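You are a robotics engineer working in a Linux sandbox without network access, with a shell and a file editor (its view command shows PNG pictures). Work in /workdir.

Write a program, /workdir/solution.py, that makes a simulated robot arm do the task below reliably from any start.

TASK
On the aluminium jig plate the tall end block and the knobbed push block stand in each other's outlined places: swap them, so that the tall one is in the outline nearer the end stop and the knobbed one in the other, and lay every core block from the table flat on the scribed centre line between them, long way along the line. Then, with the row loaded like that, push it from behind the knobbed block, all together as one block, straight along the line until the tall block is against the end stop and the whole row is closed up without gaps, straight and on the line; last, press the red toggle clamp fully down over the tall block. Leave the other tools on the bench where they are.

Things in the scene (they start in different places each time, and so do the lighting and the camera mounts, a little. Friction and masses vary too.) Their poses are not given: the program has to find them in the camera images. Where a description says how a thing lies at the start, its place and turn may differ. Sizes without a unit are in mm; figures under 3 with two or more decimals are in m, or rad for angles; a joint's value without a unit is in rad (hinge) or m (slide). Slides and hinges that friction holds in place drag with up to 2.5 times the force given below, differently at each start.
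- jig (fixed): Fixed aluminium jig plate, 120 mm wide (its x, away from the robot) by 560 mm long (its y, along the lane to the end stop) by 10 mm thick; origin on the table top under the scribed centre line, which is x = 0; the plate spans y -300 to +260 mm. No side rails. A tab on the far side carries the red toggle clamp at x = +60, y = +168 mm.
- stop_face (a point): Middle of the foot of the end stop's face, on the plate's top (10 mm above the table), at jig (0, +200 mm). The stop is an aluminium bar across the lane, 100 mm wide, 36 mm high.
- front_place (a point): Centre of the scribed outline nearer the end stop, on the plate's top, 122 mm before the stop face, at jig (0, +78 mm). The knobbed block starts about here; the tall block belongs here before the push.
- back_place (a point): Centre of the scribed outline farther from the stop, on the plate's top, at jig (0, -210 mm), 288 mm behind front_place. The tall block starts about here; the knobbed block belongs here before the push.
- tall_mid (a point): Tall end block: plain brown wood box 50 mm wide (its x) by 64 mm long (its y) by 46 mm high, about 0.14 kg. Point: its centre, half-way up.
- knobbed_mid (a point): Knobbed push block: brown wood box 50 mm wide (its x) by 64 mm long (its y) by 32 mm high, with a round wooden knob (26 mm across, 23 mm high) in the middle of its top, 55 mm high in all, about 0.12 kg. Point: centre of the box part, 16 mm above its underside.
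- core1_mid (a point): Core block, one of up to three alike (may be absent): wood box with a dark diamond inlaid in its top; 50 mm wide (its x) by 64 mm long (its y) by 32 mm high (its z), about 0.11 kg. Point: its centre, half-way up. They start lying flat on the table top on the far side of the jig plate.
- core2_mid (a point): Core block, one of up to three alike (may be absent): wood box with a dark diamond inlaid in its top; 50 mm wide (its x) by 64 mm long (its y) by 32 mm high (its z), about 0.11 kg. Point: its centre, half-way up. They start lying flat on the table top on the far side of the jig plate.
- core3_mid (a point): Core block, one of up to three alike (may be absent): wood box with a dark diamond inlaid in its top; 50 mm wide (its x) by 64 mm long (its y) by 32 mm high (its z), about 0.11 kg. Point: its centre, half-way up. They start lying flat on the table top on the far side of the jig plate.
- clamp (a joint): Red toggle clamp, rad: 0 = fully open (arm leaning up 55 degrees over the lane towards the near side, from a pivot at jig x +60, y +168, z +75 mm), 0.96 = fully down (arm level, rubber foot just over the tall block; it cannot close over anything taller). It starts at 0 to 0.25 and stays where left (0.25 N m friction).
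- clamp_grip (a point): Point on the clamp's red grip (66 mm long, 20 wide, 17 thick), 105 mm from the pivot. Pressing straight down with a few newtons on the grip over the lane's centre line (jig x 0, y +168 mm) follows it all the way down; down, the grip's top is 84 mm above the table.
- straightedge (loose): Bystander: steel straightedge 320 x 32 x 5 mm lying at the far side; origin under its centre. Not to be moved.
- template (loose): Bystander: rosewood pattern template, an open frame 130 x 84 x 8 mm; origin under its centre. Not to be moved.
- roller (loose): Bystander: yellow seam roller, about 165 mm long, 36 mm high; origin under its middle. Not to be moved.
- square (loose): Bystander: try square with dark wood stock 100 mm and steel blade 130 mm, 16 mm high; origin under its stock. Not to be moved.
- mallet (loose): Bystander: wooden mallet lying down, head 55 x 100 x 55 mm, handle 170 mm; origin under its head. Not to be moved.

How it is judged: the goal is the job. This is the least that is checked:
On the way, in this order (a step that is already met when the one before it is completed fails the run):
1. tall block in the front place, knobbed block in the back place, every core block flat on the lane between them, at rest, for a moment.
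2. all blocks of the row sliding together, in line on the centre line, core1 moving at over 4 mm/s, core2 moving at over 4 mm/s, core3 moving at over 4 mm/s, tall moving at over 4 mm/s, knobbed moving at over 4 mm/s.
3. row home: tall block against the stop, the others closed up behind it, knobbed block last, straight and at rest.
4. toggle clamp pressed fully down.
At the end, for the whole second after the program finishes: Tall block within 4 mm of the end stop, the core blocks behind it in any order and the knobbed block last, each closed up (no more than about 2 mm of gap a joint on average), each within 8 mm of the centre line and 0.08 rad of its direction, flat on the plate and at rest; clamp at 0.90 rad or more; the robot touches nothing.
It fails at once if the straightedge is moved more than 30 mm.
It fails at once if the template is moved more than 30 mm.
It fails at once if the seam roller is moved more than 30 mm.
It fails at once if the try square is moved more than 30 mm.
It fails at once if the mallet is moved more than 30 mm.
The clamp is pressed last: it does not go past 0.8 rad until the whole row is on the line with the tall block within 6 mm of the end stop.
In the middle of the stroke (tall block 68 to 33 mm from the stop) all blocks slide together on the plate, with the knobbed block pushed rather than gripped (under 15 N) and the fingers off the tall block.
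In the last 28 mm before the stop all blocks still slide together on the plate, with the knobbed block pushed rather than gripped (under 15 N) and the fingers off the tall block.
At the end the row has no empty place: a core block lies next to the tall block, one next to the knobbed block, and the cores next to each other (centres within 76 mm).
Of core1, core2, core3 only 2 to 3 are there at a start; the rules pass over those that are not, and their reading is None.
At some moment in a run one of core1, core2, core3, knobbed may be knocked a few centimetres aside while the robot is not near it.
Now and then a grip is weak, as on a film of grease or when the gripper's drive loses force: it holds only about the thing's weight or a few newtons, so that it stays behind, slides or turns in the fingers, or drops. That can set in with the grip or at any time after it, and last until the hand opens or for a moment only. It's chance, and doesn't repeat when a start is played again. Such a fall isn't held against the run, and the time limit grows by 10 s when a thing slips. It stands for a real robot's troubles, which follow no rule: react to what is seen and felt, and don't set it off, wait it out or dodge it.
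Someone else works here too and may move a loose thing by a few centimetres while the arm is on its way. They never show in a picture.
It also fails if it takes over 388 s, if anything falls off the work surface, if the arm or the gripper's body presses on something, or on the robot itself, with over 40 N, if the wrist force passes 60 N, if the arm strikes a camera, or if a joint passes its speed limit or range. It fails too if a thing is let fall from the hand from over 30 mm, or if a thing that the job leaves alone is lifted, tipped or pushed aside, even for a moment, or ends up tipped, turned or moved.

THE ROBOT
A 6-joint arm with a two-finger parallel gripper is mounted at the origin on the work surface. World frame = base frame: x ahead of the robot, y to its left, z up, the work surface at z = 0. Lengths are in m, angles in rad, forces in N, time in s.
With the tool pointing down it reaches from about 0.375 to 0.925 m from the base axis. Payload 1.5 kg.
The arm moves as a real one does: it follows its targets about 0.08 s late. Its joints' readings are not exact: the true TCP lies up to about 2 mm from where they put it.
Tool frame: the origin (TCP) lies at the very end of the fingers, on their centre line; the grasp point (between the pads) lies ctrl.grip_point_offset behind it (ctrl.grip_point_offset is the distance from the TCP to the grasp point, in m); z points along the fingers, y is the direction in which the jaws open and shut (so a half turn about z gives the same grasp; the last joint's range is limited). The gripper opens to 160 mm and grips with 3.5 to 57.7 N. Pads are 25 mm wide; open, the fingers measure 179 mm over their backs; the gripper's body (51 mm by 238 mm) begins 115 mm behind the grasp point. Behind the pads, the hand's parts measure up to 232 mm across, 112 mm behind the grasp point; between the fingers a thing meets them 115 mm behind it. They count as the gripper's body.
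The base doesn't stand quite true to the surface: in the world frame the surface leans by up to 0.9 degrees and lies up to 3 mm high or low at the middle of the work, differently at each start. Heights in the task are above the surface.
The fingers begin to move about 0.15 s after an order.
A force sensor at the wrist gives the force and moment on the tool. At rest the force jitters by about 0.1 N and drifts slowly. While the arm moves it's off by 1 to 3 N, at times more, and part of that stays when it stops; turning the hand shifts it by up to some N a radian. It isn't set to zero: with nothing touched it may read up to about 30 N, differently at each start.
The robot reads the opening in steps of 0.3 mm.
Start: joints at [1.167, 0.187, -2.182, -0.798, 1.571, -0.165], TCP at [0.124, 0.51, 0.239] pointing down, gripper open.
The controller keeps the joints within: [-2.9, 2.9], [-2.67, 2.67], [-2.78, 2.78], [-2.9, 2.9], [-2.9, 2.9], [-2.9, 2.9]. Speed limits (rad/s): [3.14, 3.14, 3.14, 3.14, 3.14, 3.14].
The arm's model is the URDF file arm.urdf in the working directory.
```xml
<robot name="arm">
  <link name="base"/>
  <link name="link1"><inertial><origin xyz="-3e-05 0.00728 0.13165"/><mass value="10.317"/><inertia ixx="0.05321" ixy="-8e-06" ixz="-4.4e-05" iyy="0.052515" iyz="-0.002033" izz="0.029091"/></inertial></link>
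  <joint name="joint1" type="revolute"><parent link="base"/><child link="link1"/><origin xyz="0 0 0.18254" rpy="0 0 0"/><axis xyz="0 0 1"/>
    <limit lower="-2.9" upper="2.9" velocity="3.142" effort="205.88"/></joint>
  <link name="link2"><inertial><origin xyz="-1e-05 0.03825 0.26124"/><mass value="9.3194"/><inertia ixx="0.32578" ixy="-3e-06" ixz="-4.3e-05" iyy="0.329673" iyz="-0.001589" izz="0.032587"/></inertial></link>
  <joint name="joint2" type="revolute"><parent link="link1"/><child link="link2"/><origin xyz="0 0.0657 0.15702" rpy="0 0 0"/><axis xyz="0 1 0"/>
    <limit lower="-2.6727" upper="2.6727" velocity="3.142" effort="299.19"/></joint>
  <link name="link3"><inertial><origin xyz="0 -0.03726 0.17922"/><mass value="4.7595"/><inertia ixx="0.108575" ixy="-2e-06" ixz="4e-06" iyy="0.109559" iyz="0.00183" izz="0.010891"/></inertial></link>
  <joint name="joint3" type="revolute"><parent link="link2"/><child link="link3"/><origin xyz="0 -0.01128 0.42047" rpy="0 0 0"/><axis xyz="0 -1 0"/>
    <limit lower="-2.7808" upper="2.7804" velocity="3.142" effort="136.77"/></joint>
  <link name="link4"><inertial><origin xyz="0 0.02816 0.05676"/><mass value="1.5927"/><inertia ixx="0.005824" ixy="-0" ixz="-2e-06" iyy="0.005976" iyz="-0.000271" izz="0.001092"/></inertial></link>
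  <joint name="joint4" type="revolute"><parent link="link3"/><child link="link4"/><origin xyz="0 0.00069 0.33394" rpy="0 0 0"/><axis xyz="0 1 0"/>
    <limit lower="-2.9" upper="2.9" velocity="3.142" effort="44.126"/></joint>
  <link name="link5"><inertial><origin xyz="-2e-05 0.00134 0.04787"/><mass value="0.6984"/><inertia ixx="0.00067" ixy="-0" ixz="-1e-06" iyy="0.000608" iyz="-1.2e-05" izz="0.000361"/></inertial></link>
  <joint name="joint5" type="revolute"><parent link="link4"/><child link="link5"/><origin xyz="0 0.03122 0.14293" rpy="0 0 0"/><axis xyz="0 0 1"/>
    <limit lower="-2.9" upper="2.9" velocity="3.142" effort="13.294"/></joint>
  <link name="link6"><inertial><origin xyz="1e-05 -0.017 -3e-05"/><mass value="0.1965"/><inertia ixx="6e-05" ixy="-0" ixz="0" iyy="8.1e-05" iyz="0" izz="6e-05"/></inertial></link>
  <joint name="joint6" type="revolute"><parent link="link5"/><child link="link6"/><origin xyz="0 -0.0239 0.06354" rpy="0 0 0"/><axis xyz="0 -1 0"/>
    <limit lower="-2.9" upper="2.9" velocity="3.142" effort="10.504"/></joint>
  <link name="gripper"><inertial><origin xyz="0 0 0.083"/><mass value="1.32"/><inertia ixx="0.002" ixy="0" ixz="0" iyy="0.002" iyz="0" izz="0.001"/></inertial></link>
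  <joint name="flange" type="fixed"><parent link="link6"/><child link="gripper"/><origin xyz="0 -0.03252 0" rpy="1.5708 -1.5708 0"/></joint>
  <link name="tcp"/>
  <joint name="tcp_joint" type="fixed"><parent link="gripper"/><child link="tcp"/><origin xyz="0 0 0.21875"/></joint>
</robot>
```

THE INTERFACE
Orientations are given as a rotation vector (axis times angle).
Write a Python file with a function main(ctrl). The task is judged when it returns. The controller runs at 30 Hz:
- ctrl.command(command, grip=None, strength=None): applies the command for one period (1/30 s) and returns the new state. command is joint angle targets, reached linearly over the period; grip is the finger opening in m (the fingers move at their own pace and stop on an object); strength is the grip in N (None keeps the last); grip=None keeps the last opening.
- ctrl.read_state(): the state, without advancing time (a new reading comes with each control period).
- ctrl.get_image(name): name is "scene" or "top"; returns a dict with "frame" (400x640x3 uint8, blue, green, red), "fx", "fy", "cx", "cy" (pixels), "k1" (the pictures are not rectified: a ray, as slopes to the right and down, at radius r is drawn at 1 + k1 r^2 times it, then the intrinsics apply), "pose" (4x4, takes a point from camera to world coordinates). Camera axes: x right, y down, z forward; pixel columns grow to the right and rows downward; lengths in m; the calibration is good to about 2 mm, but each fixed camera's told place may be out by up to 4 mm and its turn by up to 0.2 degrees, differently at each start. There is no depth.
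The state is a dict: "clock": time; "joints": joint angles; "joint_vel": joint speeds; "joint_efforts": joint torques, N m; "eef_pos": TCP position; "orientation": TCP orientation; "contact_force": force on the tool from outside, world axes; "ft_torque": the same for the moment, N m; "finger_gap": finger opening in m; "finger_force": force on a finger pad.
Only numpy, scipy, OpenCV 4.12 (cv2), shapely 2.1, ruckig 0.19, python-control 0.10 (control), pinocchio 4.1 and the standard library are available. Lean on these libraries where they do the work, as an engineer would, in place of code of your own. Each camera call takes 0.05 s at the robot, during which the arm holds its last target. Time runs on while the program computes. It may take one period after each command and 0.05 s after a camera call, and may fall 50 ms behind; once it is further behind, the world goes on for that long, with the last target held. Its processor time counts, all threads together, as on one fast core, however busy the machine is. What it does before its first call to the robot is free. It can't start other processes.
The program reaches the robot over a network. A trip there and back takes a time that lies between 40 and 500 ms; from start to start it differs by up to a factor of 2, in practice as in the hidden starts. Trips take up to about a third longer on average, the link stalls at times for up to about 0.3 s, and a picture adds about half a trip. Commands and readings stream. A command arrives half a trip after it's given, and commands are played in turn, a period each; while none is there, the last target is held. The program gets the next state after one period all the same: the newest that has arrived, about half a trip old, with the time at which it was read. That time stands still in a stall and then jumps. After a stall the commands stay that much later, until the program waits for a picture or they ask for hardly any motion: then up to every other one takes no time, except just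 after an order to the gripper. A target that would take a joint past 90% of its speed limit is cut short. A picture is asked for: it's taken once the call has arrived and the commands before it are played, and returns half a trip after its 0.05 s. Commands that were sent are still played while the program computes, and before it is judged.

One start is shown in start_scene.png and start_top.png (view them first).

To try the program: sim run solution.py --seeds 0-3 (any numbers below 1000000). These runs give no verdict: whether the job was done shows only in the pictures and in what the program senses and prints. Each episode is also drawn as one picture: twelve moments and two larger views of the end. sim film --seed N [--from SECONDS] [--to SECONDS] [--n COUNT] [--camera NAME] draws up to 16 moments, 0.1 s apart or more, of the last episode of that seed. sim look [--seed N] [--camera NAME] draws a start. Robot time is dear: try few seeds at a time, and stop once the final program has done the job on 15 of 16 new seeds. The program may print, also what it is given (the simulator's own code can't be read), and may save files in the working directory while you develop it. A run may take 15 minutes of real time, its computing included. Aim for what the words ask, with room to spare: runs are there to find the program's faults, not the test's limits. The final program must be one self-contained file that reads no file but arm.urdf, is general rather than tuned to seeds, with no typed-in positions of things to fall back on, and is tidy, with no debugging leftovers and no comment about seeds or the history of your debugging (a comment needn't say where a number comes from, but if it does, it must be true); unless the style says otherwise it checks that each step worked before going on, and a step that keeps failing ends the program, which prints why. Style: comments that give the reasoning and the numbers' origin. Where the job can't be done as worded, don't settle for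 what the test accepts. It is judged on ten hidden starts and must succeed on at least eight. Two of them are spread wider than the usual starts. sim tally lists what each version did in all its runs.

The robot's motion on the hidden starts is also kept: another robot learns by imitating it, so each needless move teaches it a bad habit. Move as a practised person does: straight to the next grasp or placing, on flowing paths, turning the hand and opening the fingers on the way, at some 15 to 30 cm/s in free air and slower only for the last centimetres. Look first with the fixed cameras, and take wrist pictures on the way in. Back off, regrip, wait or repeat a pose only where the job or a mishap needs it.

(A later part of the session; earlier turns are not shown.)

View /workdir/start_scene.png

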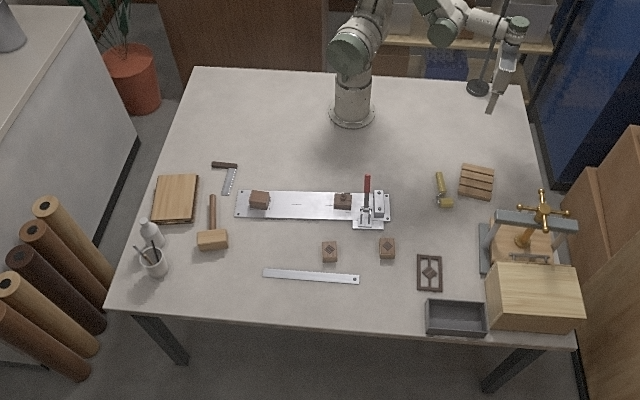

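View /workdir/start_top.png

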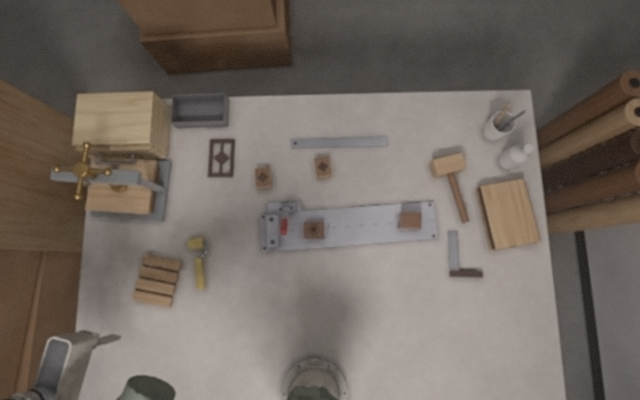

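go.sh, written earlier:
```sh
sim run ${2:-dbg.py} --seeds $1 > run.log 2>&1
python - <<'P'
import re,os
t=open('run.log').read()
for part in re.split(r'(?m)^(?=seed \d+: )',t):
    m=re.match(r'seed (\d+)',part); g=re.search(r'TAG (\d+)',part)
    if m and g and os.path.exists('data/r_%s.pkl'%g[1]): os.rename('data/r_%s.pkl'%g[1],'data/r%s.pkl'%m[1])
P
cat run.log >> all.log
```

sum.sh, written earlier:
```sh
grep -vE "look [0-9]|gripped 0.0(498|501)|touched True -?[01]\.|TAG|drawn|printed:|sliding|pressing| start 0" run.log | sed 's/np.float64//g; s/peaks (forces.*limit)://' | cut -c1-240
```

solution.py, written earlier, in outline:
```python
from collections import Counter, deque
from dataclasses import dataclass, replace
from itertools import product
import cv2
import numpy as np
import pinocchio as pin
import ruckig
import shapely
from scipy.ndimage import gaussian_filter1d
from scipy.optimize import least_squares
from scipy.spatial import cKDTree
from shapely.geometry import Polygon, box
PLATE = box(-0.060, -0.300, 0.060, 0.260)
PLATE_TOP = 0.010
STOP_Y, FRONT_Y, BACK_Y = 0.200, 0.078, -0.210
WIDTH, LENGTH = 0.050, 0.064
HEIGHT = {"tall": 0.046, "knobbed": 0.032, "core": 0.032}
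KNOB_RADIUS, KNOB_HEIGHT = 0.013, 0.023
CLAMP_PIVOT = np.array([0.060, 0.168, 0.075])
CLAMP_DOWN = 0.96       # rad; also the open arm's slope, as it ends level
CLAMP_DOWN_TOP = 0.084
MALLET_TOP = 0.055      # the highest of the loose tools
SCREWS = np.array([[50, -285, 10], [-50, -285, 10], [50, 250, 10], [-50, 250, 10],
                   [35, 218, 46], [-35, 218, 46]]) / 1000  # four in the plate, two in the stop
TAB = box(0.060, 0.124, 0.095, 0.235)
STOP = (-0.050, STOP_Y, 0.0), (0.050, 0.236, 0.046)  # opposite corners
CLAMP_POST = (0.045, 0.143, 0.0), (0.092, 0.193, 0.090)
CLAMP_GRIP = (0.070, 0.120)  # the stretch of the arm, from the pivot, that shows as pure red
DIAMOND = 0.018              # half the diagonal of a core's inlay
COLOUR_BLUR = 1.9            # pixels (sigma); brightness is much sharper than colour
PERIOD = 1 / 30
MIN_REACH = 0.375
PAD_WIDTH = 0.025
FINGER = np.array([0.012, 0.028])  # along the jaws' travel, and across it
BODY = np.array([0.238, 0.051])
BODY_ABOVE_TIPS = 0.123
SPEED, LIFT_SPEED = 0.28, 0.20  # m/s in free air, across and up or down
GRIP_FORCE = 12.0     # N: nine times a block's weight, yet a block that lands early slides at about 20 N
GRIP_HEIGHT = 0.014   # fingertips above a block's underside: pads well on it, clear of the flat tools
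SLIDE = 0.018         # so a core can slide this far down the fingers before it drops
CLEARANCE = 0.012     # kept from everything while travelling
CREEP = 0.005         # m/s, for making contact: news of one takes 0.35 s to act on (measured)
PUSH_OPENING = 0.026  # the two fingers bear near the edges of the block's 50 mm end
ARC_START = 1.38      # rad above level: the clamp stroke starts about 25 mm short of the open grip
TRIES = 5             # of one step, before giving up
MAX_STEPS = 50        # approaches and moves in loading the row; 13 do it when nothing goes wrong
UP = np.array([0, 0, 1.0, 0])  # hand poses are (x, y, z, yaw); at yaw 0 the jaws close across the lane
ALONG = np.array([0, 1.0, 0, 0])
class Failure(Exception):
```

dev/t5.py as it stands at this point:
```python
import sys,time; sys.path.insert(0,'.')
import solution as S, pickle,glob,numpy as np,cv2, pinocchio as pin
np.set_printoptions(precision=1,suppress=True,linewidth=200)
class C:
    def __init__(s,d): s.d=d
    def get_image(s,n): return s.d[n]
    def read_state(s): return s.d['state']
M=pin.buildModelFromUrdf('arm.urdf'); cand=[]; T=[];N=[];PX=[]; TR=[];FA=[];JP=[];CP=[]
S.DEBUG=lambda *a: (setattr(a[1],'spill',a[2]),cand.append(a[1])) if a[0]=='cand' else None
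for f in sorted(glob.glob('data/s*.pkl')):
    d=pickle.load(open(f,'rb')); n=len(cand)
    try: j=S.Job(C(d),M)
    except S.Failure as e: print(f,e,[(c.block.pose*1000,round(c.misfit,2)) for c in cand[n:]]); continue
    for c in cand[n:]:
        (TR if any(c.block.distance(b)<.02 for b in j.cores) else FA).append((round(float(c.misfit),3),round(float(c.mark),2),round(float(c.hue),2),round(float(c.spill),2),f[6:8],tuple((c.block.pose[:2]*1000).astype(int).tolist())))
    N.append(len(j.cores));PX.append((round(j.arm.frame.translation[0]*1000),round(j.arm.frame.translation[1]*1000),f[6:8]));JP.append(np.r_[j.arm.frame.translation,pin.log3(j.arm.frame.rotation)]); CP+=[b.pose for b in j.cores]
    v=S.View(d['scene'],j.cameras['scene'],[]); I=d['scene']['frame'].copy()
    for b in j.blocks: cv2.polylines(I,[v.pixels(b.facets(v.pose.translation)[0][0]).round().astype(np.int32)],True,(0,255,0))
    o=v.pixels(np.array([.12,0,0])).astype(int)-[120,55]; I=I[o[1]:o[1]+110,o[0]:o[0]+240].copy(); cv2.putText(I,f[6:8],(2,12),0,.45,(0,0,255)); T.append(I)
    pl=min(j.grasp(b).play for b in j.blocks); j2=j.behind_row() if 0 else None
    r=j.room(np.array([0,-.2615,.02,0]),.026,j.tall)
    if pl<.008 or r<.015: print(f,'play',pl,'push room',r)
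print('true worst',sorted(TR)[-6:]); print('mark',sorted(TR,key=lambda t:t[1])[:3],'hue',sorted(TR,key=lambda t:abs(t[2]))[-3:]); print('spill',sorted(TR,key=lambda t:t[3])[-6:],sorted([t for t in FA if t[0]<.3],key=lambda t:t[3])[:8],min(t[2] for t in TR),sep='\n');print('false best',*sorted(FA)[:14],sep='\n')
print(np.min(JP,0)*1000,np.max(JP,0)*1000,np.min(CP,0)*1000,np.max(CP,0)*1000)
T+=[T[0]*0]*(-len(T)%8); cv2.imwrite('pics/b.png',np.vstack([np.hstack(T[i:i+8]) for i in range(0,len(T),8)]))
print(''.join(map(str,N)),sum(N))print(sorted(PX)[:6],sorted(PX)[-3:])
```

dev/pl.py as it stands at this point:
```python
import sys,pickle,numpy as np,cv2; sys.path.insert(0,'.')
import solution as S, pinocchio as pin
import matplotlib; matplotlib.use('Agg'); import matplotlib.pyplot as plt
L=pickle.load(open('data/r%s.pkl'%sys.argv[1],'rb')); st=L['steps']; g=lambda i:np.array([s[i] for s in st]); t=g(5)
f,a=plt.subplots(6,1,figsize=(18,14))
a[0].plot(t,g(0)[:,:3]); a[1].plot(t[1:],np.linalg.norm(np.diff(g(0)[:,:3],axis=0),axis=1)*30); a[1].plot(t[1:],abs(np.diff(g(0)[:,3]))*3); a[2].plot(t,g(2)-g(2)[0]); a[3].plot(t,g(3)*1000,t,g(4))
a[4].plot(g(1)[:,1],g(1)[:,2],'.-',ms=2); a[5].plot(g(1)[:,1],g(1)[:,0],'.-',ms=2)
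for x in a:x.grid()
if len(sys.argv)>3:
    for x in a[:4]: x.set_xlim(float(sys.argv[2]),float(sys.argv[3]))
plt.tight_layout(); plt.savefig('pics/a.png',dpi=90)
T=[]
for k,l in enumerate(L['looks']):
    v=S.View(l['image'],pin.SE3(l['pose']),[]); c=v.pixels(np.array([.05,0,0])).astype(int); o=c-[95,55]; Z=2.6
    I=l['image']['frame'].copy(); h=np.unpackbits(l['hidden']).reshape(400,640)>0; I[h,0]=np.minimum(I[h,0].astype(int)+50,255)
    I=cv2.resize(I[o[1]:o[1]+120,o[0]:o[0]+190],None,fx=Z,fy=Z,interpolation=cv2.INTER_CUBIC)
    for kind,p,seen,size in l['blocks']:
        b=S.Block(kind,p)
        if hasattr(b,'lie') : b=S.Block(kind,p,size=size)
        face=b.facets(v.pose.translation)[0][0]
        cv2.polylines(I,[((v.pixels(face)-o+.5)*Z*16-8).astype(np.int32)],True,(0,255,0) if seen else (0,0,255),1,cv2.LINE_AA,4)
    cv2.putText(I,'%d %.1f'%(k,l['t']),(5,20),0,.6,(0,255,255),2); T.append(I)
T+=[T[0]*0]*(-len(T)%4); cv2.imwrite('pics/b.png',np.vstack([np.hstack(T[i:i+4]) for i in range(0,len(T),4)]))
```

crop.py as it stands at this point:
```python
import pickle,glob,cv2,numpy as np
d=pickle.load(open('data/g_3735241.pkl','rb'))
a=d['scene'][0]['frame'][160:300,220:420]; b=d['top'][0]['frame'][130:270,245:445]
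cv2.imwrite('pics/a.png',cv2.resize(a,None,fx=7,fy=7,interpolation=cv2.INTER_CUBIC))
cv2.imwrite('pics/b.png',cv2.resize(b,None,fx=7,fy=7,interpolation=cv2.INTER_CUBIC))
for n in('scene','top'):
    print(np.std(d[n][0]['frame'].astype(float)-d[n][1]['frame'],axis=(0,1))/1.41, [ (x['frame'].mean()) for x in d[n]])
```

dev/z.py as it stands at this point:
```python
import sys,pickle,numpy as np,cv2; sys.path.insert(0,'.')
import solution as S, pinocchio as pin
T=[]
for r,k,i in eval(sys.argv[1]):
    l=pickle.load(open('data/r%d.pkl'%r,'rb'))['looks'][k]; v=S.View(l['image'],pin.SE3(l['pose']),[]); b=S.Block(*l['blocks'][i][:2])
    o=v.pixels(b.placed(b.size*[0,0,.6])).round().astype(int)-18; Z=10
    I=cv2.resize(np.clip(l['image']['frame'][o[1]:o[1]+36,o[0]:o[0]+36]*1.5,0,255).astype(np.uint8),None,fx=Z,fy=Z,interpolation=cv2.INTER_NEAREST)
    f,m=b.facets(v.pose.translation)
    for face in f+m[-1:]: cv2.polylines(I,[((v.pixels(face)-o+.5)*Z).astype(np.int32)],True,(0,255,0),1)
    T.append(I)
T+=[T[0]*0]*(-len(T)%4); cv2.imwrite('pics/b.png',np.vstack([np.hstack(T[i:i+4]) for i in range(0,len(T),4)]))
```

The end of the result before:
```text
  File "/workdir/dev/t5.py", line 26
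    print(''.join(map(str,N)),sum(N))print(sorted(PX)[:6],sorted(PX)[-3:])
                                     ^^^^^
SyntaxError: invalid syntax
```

```bash
cd /workdir; sed -i 's/sum(N))print/sum(N));print/' dev/t5.py; OMP_NUM_THREADS=1 python dev/t5.py
```

```text
true worst [(0.074, 0.37, 0.67, 0.0, '40', (180, 129)), (0.077, 0.45, 0.59, 0.0, '29', (129, -154)), (0.079, 0.35, 0.63, 0.0, '03', (128, -204)), (0.09, 0.63, 0.68, 0.0, '83', (168, 113)), (0.092, 0.67, 0.63, 0.0, '81', (106, -364)), (0.094, 0.38, 0.64, 0.0, '57', (152, -205))]
mark [(0.052, 0.24, 0.68, 0.0, '74', (158, 52)), (0.041, 0.27, 0.58, 0.0, '99', (167, 56)), (0.053, 0.29, 0.63, 0.0, '62', (156, -1))] hue [(0.051, 0.48, 0.69, 0.0, '84', (158, 169)), (0.036, 0.55, 0.72, 0.0, '41', (161, -140)), (0.048, 0.5, 0.72, 0.0, '41', (158, 117))]
spill
[(0.054, 0.52, 0.65, 0.01, '61', (125, 27)), (0.046, 0.44, 0.62, 0.01, '76', (139, 114)), (0.053, 0.42, 0.62, 0.01, '77', (164, 50)), (0.046, 0.56, 0.63, 0.01, '95', (133, -135)), (0.051, 0.45, 0.61, 0.02, '35', (125, -328)), (0.056, 0.49, 0.62, 0.06, '52', (217, -158))]
[(0.152, -0.0, 0.51, 0.34, '03', (105, -460)), (0.15, 0.06, 0.54, 0.34, '95', (159, -435)), (0.206, 0.35, 0.47, 0.41, '50', (96, -397)), (0.129, 0.15, 0.51, 0.42, '03', (96, -415)), (0.242, 0.65, 0.45, 0.43, '24', (-36, 492)), (0.222, 0.34, 0.46, 0.43, '30', (118, -533)), (0.291, -0.04, 0.48, 0.44, '36', (212, 468)), (0.204, 0.35, 0.47, 0.44, '50', (95, -396))]
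0.55
false best
(0.113, 0.37, 0.45, 0.99, '48', (-10, -495))
(0.116, 0.4, 0.52, 0.86, '37', (-25, -510))
(0.121, 0.17, 0.5, 0.5, '43', (-22, 543))
(0.123, 0.32, 0.49, 0.63, '49', (89, -482))
(0.125, 0.25, 0.53, 0.52, '10', (-9, 523))
(0.125, 0.41, 0.48, 0.99, '22', (34, -547))
(0.126, 0.22, 0.49, 0.8, '53', (-68, -503))
(0.128, 0.28, 0.49, 0.88, '22', (148, -500))
(0.129, 0.15, 0.51, 0.42, '03', (96, -415))
(0.131, 0.3, 0.42, 0.84, '23', (7, -556))
(0.132, 0.21, 0.51, 0.51, '99', (-8, 562))
(0.132, 0.32, 0.49, 0.97, '87', (-61, -486))
(0.132, 0.36, 0.44, 0.94, '88', (7, -474))
(0.133, 0.43, 0.42, 0.99, '18', (43, -558))
[ 414.5 -157.3   -2.4  -15.9   -8.4 -120.9] [577.  123.7   2.6  14.1   6.3 115.6] [   28.5  -419.1 -1574.3] [ 291.9  333.8 1558.5]
2223322223323222222233323323232222232323322322333222323232323233322323332322222332222333223222222323 241
[(414, -149, '66'), (423, 65, '36'), (425, -131, '52'), (432, 31, '13'), (433, -11, '60'), (434, -12, '10')] [(561, -132, '16'), (563, -27, '61'), (577, 52, '19')]
```

```bash
cd /workdir; bash go.sh 66,51,75,31,80,99,52,81; bash dev/sum.sh | grep -v relocate; cat > dev/end.py <<'E'
import sys,pickle,numpy as np,cv2; sys.path.insert(0,'.')
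import solution as S, pinocchio as pin
T=[]
for r in sys.argv[1].split(','):
    L=pickle.load(open('data/r%s.pkl'%r,'rb')); im=L['end']['scene']; P=pin.SE3(L['cams']['scene'])
    X,Y=np.meshgrid(np.arange(-.1,.34,.00125),np.arange(-.48,.42,.00125),indexing='ij')
    uv=S.project(im,P,np.dstack([X,Y,0*X+.042])).astype(np.float32); I=cv2.remap(im['frame'],uv,None,cv2.INTER_CUBIC)
    I[80,::4]=(0,255,0); I[40:120:3,int(.68/.00125)]=(0,255,0); cv2.putText(I,r,(5,25),0,.8,(0,0,255),2); T.append(I)
T+=[T[0]*0]*(-len(T)%3); cv2.imwrite('pics/b.png',np.vstack([np.hstack(T[i:i+3]) for i in range(0,len(T),3)]))
E
python dev/end.py 66,51,75,31,80,99,52,81
```

View /workdir/pics/b.png

```text
seed 66: ran (60.97 s, 1.13 s of it while the program computed)
   {'wrist_N': 35.16, 'joint_speed': 0.74}; upsets: ['core2 was moved 17 mm at 5.9 s']
    9.4 touched True -2.1
    core block: found 18 mm from where it should be
    13.9 gripped 0.0512 11.6905 0.018
    20.8 slipped
    knobbed block: it slipped out of the fingers
    knobbed block: found 17 mm from where it should be
    knobbed block: bumped into something
    26.9 slipped
    knobbed block: it slipped out of the fingers
    knobbed block: found 51 mm from where it should be
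    31.1 gripped 0.0569 11.695 0.018
    39.3 touched True 24.6
    43.3 gripped 0.0614 11.2833 0.018
    knobbed block: the jaws stopped at 61 mm
    47.1 gripped 0.0617 11.2544 0.018
    knobbed block: the jaws stopped at 62 mm
    51.0 gripped 0.0607 11.3414 0.018
    knobbed block: the jaws stopped at 61 mm
    54.8 gripped 0.0604 11.3599 0.018
    knobbed block: the jaws stopped at 60 mm
    58.5 gripped 0.0604 11.356 0.018
    knobbed block: the jaws stopped at 60 mm
    stopped: 5 mishaps running with the knobbed block
seed 51: ran (56.15 s, 0.79 s of it while the program computed)
   {'wrist_N': 35.48, 'joint_speed': 0.52}
    8.7 touched False -3.5
    15.5 touched True -2.1
    45.7 stopped True 0.0028 [-1.3 -5.7  1.5]
    52.3 pressed True 0.0806 [-9.1 -5.2 14.7]
    pushing or clamping: bumped into something
    done: the row is home and clamped
seed 75: ran (50.83 s, 0.57 s of it while the program computed)
   {'wrist_N': 32.35, 'joint_speed': 0.67}; upsets: ['core1 was moved 33 mm at 4.0 s']
    core block: found 34 mm from where it should be
    41.0 stopped True -0.0013 [-0.8 -6.4 -0.4]
    47.2 pressed True 0.0818 [-4.1  0.3 13.6]
    48.8 clamp 0.94
    done: the row is home and clamped
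seed 31: ran (64.98 s, 1.12 s of it while the program computed)
   {'wrist_N': 35.53, 'joint_speed': 0.65}; upsets: ['core1 was moved 18 mm at 5.1 s', 'knobbed knocked at 44.4 s']
    core block: found 18 mm from where it should be
    14.1 touched True 22.8
    42.6 stopped True -0.0013 [-0.1 -5.7  0.7]
    knobbed block: found 51 mm from where it should be
    only 3 of 4 blocks are home; loading the rest again
    55.2 stopped True -0.0013 [ 0.4 -4.8 -1.1]
    61.2 pressed True 0.0819 [-7.3 -1.4 13.7]
    62.8 clamp 0.92
    done: the row is home and clamped
seed 80: ran (62.66 s, 0.65 s of it while the program computed)
   {'wrist_N': 29.22, 'joint_speed': 0.61}; upsets: ['core1 was moved 27 mm at 8.9 s']
    core block: found 28 mm from where it should be
    tall block: bumped into something
    14.7 touched True 12.8
    25.6 touched True 2.0
    52.4 stopped True -0.0006 [ 0.2 -5.7  1.1]
    59.3 pressed True 0.0824 [-1.8 -1.7 14.3]
    60.7 clamp 1.0
    done: the row is home and clamped
seed 99: ran (66.09 s, 1.49 s of it while the program computed)
   {'wrist_N': 34.83, 'joint_speed': 0.69}; upsets: ['core1 was moved 22 mm at 4.1 s', 'core3 knocked at 31.8 s']
    core block: found 21 mm from where it should be
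    20.1 slipped
    knobbed block: it slipped out of the fingers
    knobbed block: found 34 mm from where it should be
    core block: found 60 mm from where it should be
    55.2 stopped True -0.0005 [ 0.7 -5.1 -1.3]
    62.0 pressed True 0.0806 [-8.1 -0.4 14. ]
    63.8 clamp 0.94
    done: the row is home and clamped
seed 52: ran (60.85 s, 0.74 s of it while the program computed)
   {'wrist_N': 33.59, 'joint_speed': 0.69}; upsets: ['core1 knocked at 20.8 s']
    12.9 gripped 0.0505 11.8279 0.018
    core block: found 53 mm from where it should be
    50.7 stopped True -0.0006 [ 0.2 -6.  -1.2]
    56.9 pressed True 0.0838 [-2.3 -0.1 13. ]
    58.5 clamp 0.96
    done: the row is home and clamped
seed 81: ran (54.89 s, 1.01 s of it while the program computed)
   {'wrist_N': 24.53, 'joint_speed': 0.63}
    12.0 gripped 0.0505 11.8213 0.018
    14.8 touched True -2.0
    43.4 stopped True -0.0038 [-0.1 -6.5  0.8]
    50.9 pressed True 0.0827 [ 0.8 -1.3 12.9]
    52.6 clamp 0.94
    done: the row is home and clamped
8 run
```

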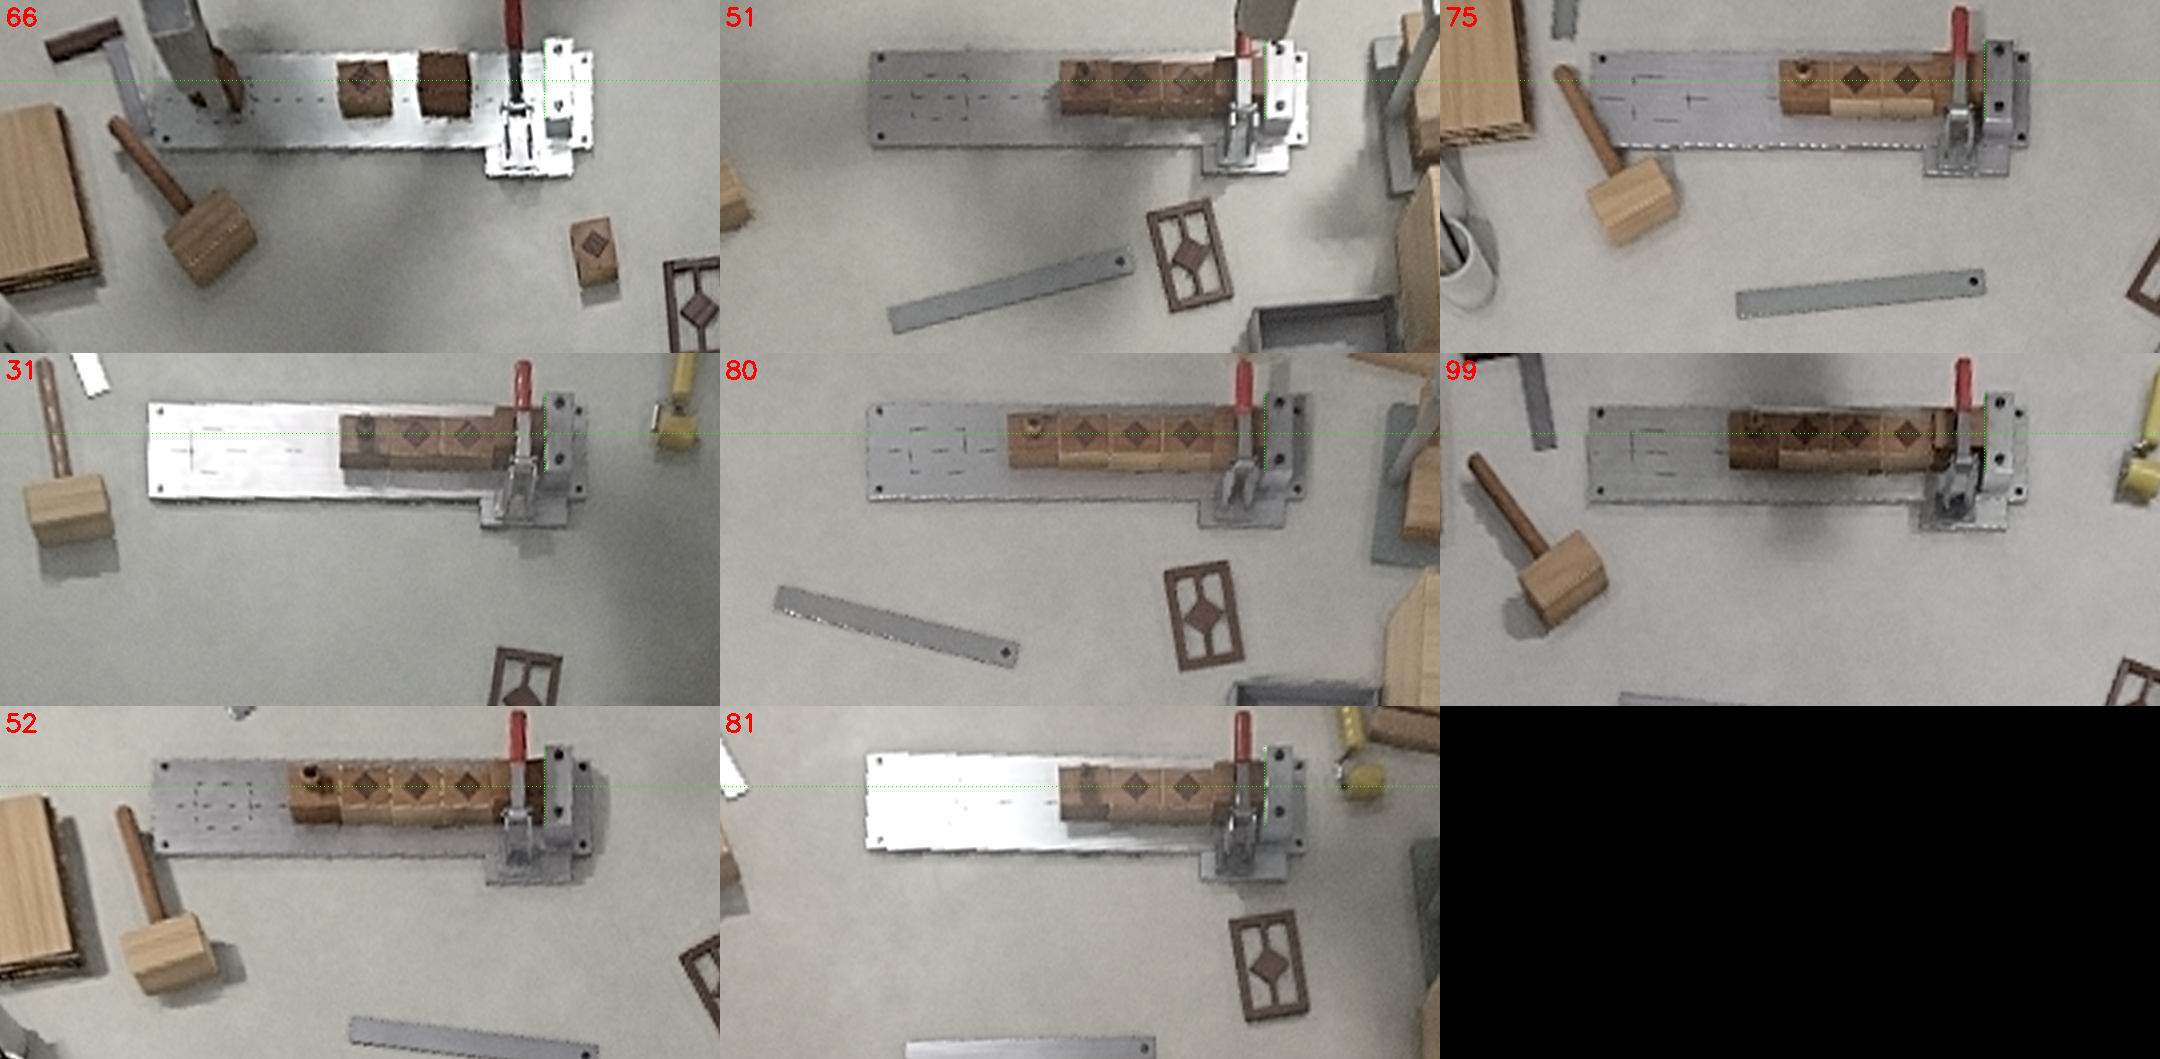

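```bash
cd /workdir; sed 's/np.float64//g' run.log > r.txt; sed -n '/^seed 66/,/stopped:/p' r.txt | cut -c1-250 | sed -n '3,42p';  python - <<'E'
import pickle,numpy as np, matplotlib; matplotlib.use('Agg'); import matplotlib.pyplot as plt
f,a=plt.subplots(3,4,figsize=(20,10))
for c,(r,t0,t1) in enumerate([(66,19,29),(66,29,41),(80,10,16),(51,50,55)]):
    st=[s for s in pickle.load(open('data/r%d.pkl'%r,'rb'))['steps'] if t0<s[5]<t1]; g=lambda i:np.array([s[i] for s in st])
    a[0,c].plot(g(5),g(0)[:,2]*1000,g(5),g(1)[:,2]*1000);a[0,c].plot(g(5),g(1)[:,:2]*300,':'); a[1,c].plot(g(5),g(2)-g(2)[0]); a[2,c].plot(g(5),g(3)*1000,g(5),g(4))
plt.tight_layout();plt.savefig('pics/c.png',dpi=80)
E
python dev/z.py "[(66,k,1) for k in range(3,13) if k not in (8,)]"
```

View /workdir/pics/c.png

View /workdir/pics/b.png

```text
  printed:
    1.7 start 0 t[   5.6 -198.1   76. ] k[  2.7  81.9 -67.8] c[ 222.9   40.5 1550.5] c[  188.3   276.8 -1371.7] 
    5.1 look 1 t[   5.7 -198.1   99.5] k[  0.9  81.9 -78.1] c[ 222.6   40.8 1550.1] c[  188.3   276.7 -1374. ]  0.07/1.0 0.10/0.9 0.05/1.0 0.05/1.0
    6.7 gripped 0.0498 11.9959 0.018
    9.4 touched True -2.1
       relocate 1 [('c[  199.7   262.4 -1376.2]?', (0.05), (0.65), (0.65)), ('c[192.4 259.  287.3]?', (0.29), (0.2), (0.68))]
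    core block: found 18 mm from where it should be
    12.3 look 2 t[   5.6 -197.9  121. ] k[109.7 -71.7   7.1] c[ 222.3   41.  1550.5] c[  199.2   263.3 -1373. ]  Kz -2.1 +- 1.2 0.08/1.0 0.07/1.0 0.05/1.0 0.05/1.0 Kx 0.8 +- 2.8 Ky 1.5 +- 1.2
    13.9 gripped 0.0512 11.6905 0.018
    16.0 touched True 1.8
    18.3 look 3 t[  0.6  76.1 -16.2] k[110.6 -72.2  13.4] c[ 222.3   41.  1549.4] c[  199.1   263.3 -1374.1]  0.13/1.0 0.10/0.9 0.06/1.0 0.05/1.0
    19.9 gripped 0.0501 11.9741 0.018
    20.8 slipped
    knobbed block: it slipped out of the fingers
       relocate 1 [('k[ 94.7 -76.1 157.8]?', (0.08), (0.85), (0.64)), ('k[  107.8   -75.  -1471.8]?', (0.35), (-0.02), (0.63))]
    knobbed block: found 17 mm from where it should be
    23.0 look 4 t[  0.6  76.1 -16.2] k[ 95.4 -76.7 160.7] c[ 222.2   41.1 1548.3] c[  199.1   263.3 -1373.4]  0.13/1.0 0.27/0.9 0.05/1.0 0.05/1.0
    24.6 gripped 0.0498 11.9945 0.018
    knobbed block: bumped into something
    26.6 look 5 t[  0.6  76.  -15.4] c[ 222.2   41.1 1549.4] c[  199.1   263.3 -1373.8]  0.14/1.0 0.05/1.0 0.06/1.0
    26.9 slipped
    knobbed block: it slipped out of the fingers
       relocate 1 [('k[  79.7 -158.9  273.2]?', (0.1), (-0.09), (0.62)), ('k[   87.9  -158.3 -1306.8]?', (0.31), (-0.36), (0.62))]
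    knobbed block: found 51 mm from where it should be
    28.4 look 6 t[  0.6  76.  -15.3] k[  80.1 -158.6  270.5] c[ 222.1   41.2 1550.5] c[  199.1   263.3 -1373. ]  0.13/1.0 inf/0.9 0.05/1.0 0.06/1.0
    29.7 look 7 t[  0.6  76.1 -14.5] k[  81.3 -158.2  271.1] c[ 222.1   41.2 1549.4] c[  199.1   263.3 -1372.6]  0.12/1.0 0.12/0.9 0.05/1.0 0.05/1.0
    31.1 gripped 0.0569 11.695 0.018
    33.1 touched True -0.8
       relocate 1 [('k[  -1.4 -213.5  210.3]?', (0.13), (0.25), (0.63)), ('k[    7.5  -216.9 -1563.6]?', (0.32), (-0.16), (0.63))]
    36.1 look 8 t[  0.6  76.1 -14.5]? k[  -0.9 -214.4  222.5] c[ 222.    41.2 1550.1] c[  199.1   263.3 -1372.1]  0.13/1.0 0.05/1.0 0.06/1.0
    37.5 gripped 0.0501 11.939 0.018
    39.3 touched True 24.6
    41.7 look 9 t[  0.6  76.1 -12.1] k[  -0.5 -214.6  220.5] c[  0.2 -25.6  50.2] c[  199.1   263.3 -1372. ]  Kz 24.6 +- 1.4 0.11/1.0 0.13/1.0 0.10/1.0 0.05/1.0 Kx -8.2 +- 1.4 Ky -7.2 +- 3.0
    43.3 gripped 0.0614 11.2833 0.018
    knobbed block: the jaws stopped at 61 mm
    45.6 look 10 t[  0.5  76.1 -10. ] k[  -4.  -215.4  243.3] c[  0.2 -25.7  51. ] c[  199.1   263.3 -1371.4]  0.13/1.0 0.15/1.0 0.11/1.0 0.05/1.0
    47.1 gripped 0.0617 11.2544 0.018
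    knobbed block: the jaws stopped at 62 mm
    49.5 look 11 t[ 0.5 76.2 -8.7] k[  -7.3 -217.3  225.7] c[  0.2 -25.7  50. ] c[  199.1   263.3 -1371.6]  0.12/1.0 0.12/1.0 0.10/1.0 0.06/1.0
    51.0 gripped 0.0607 11.3414 0.018
```

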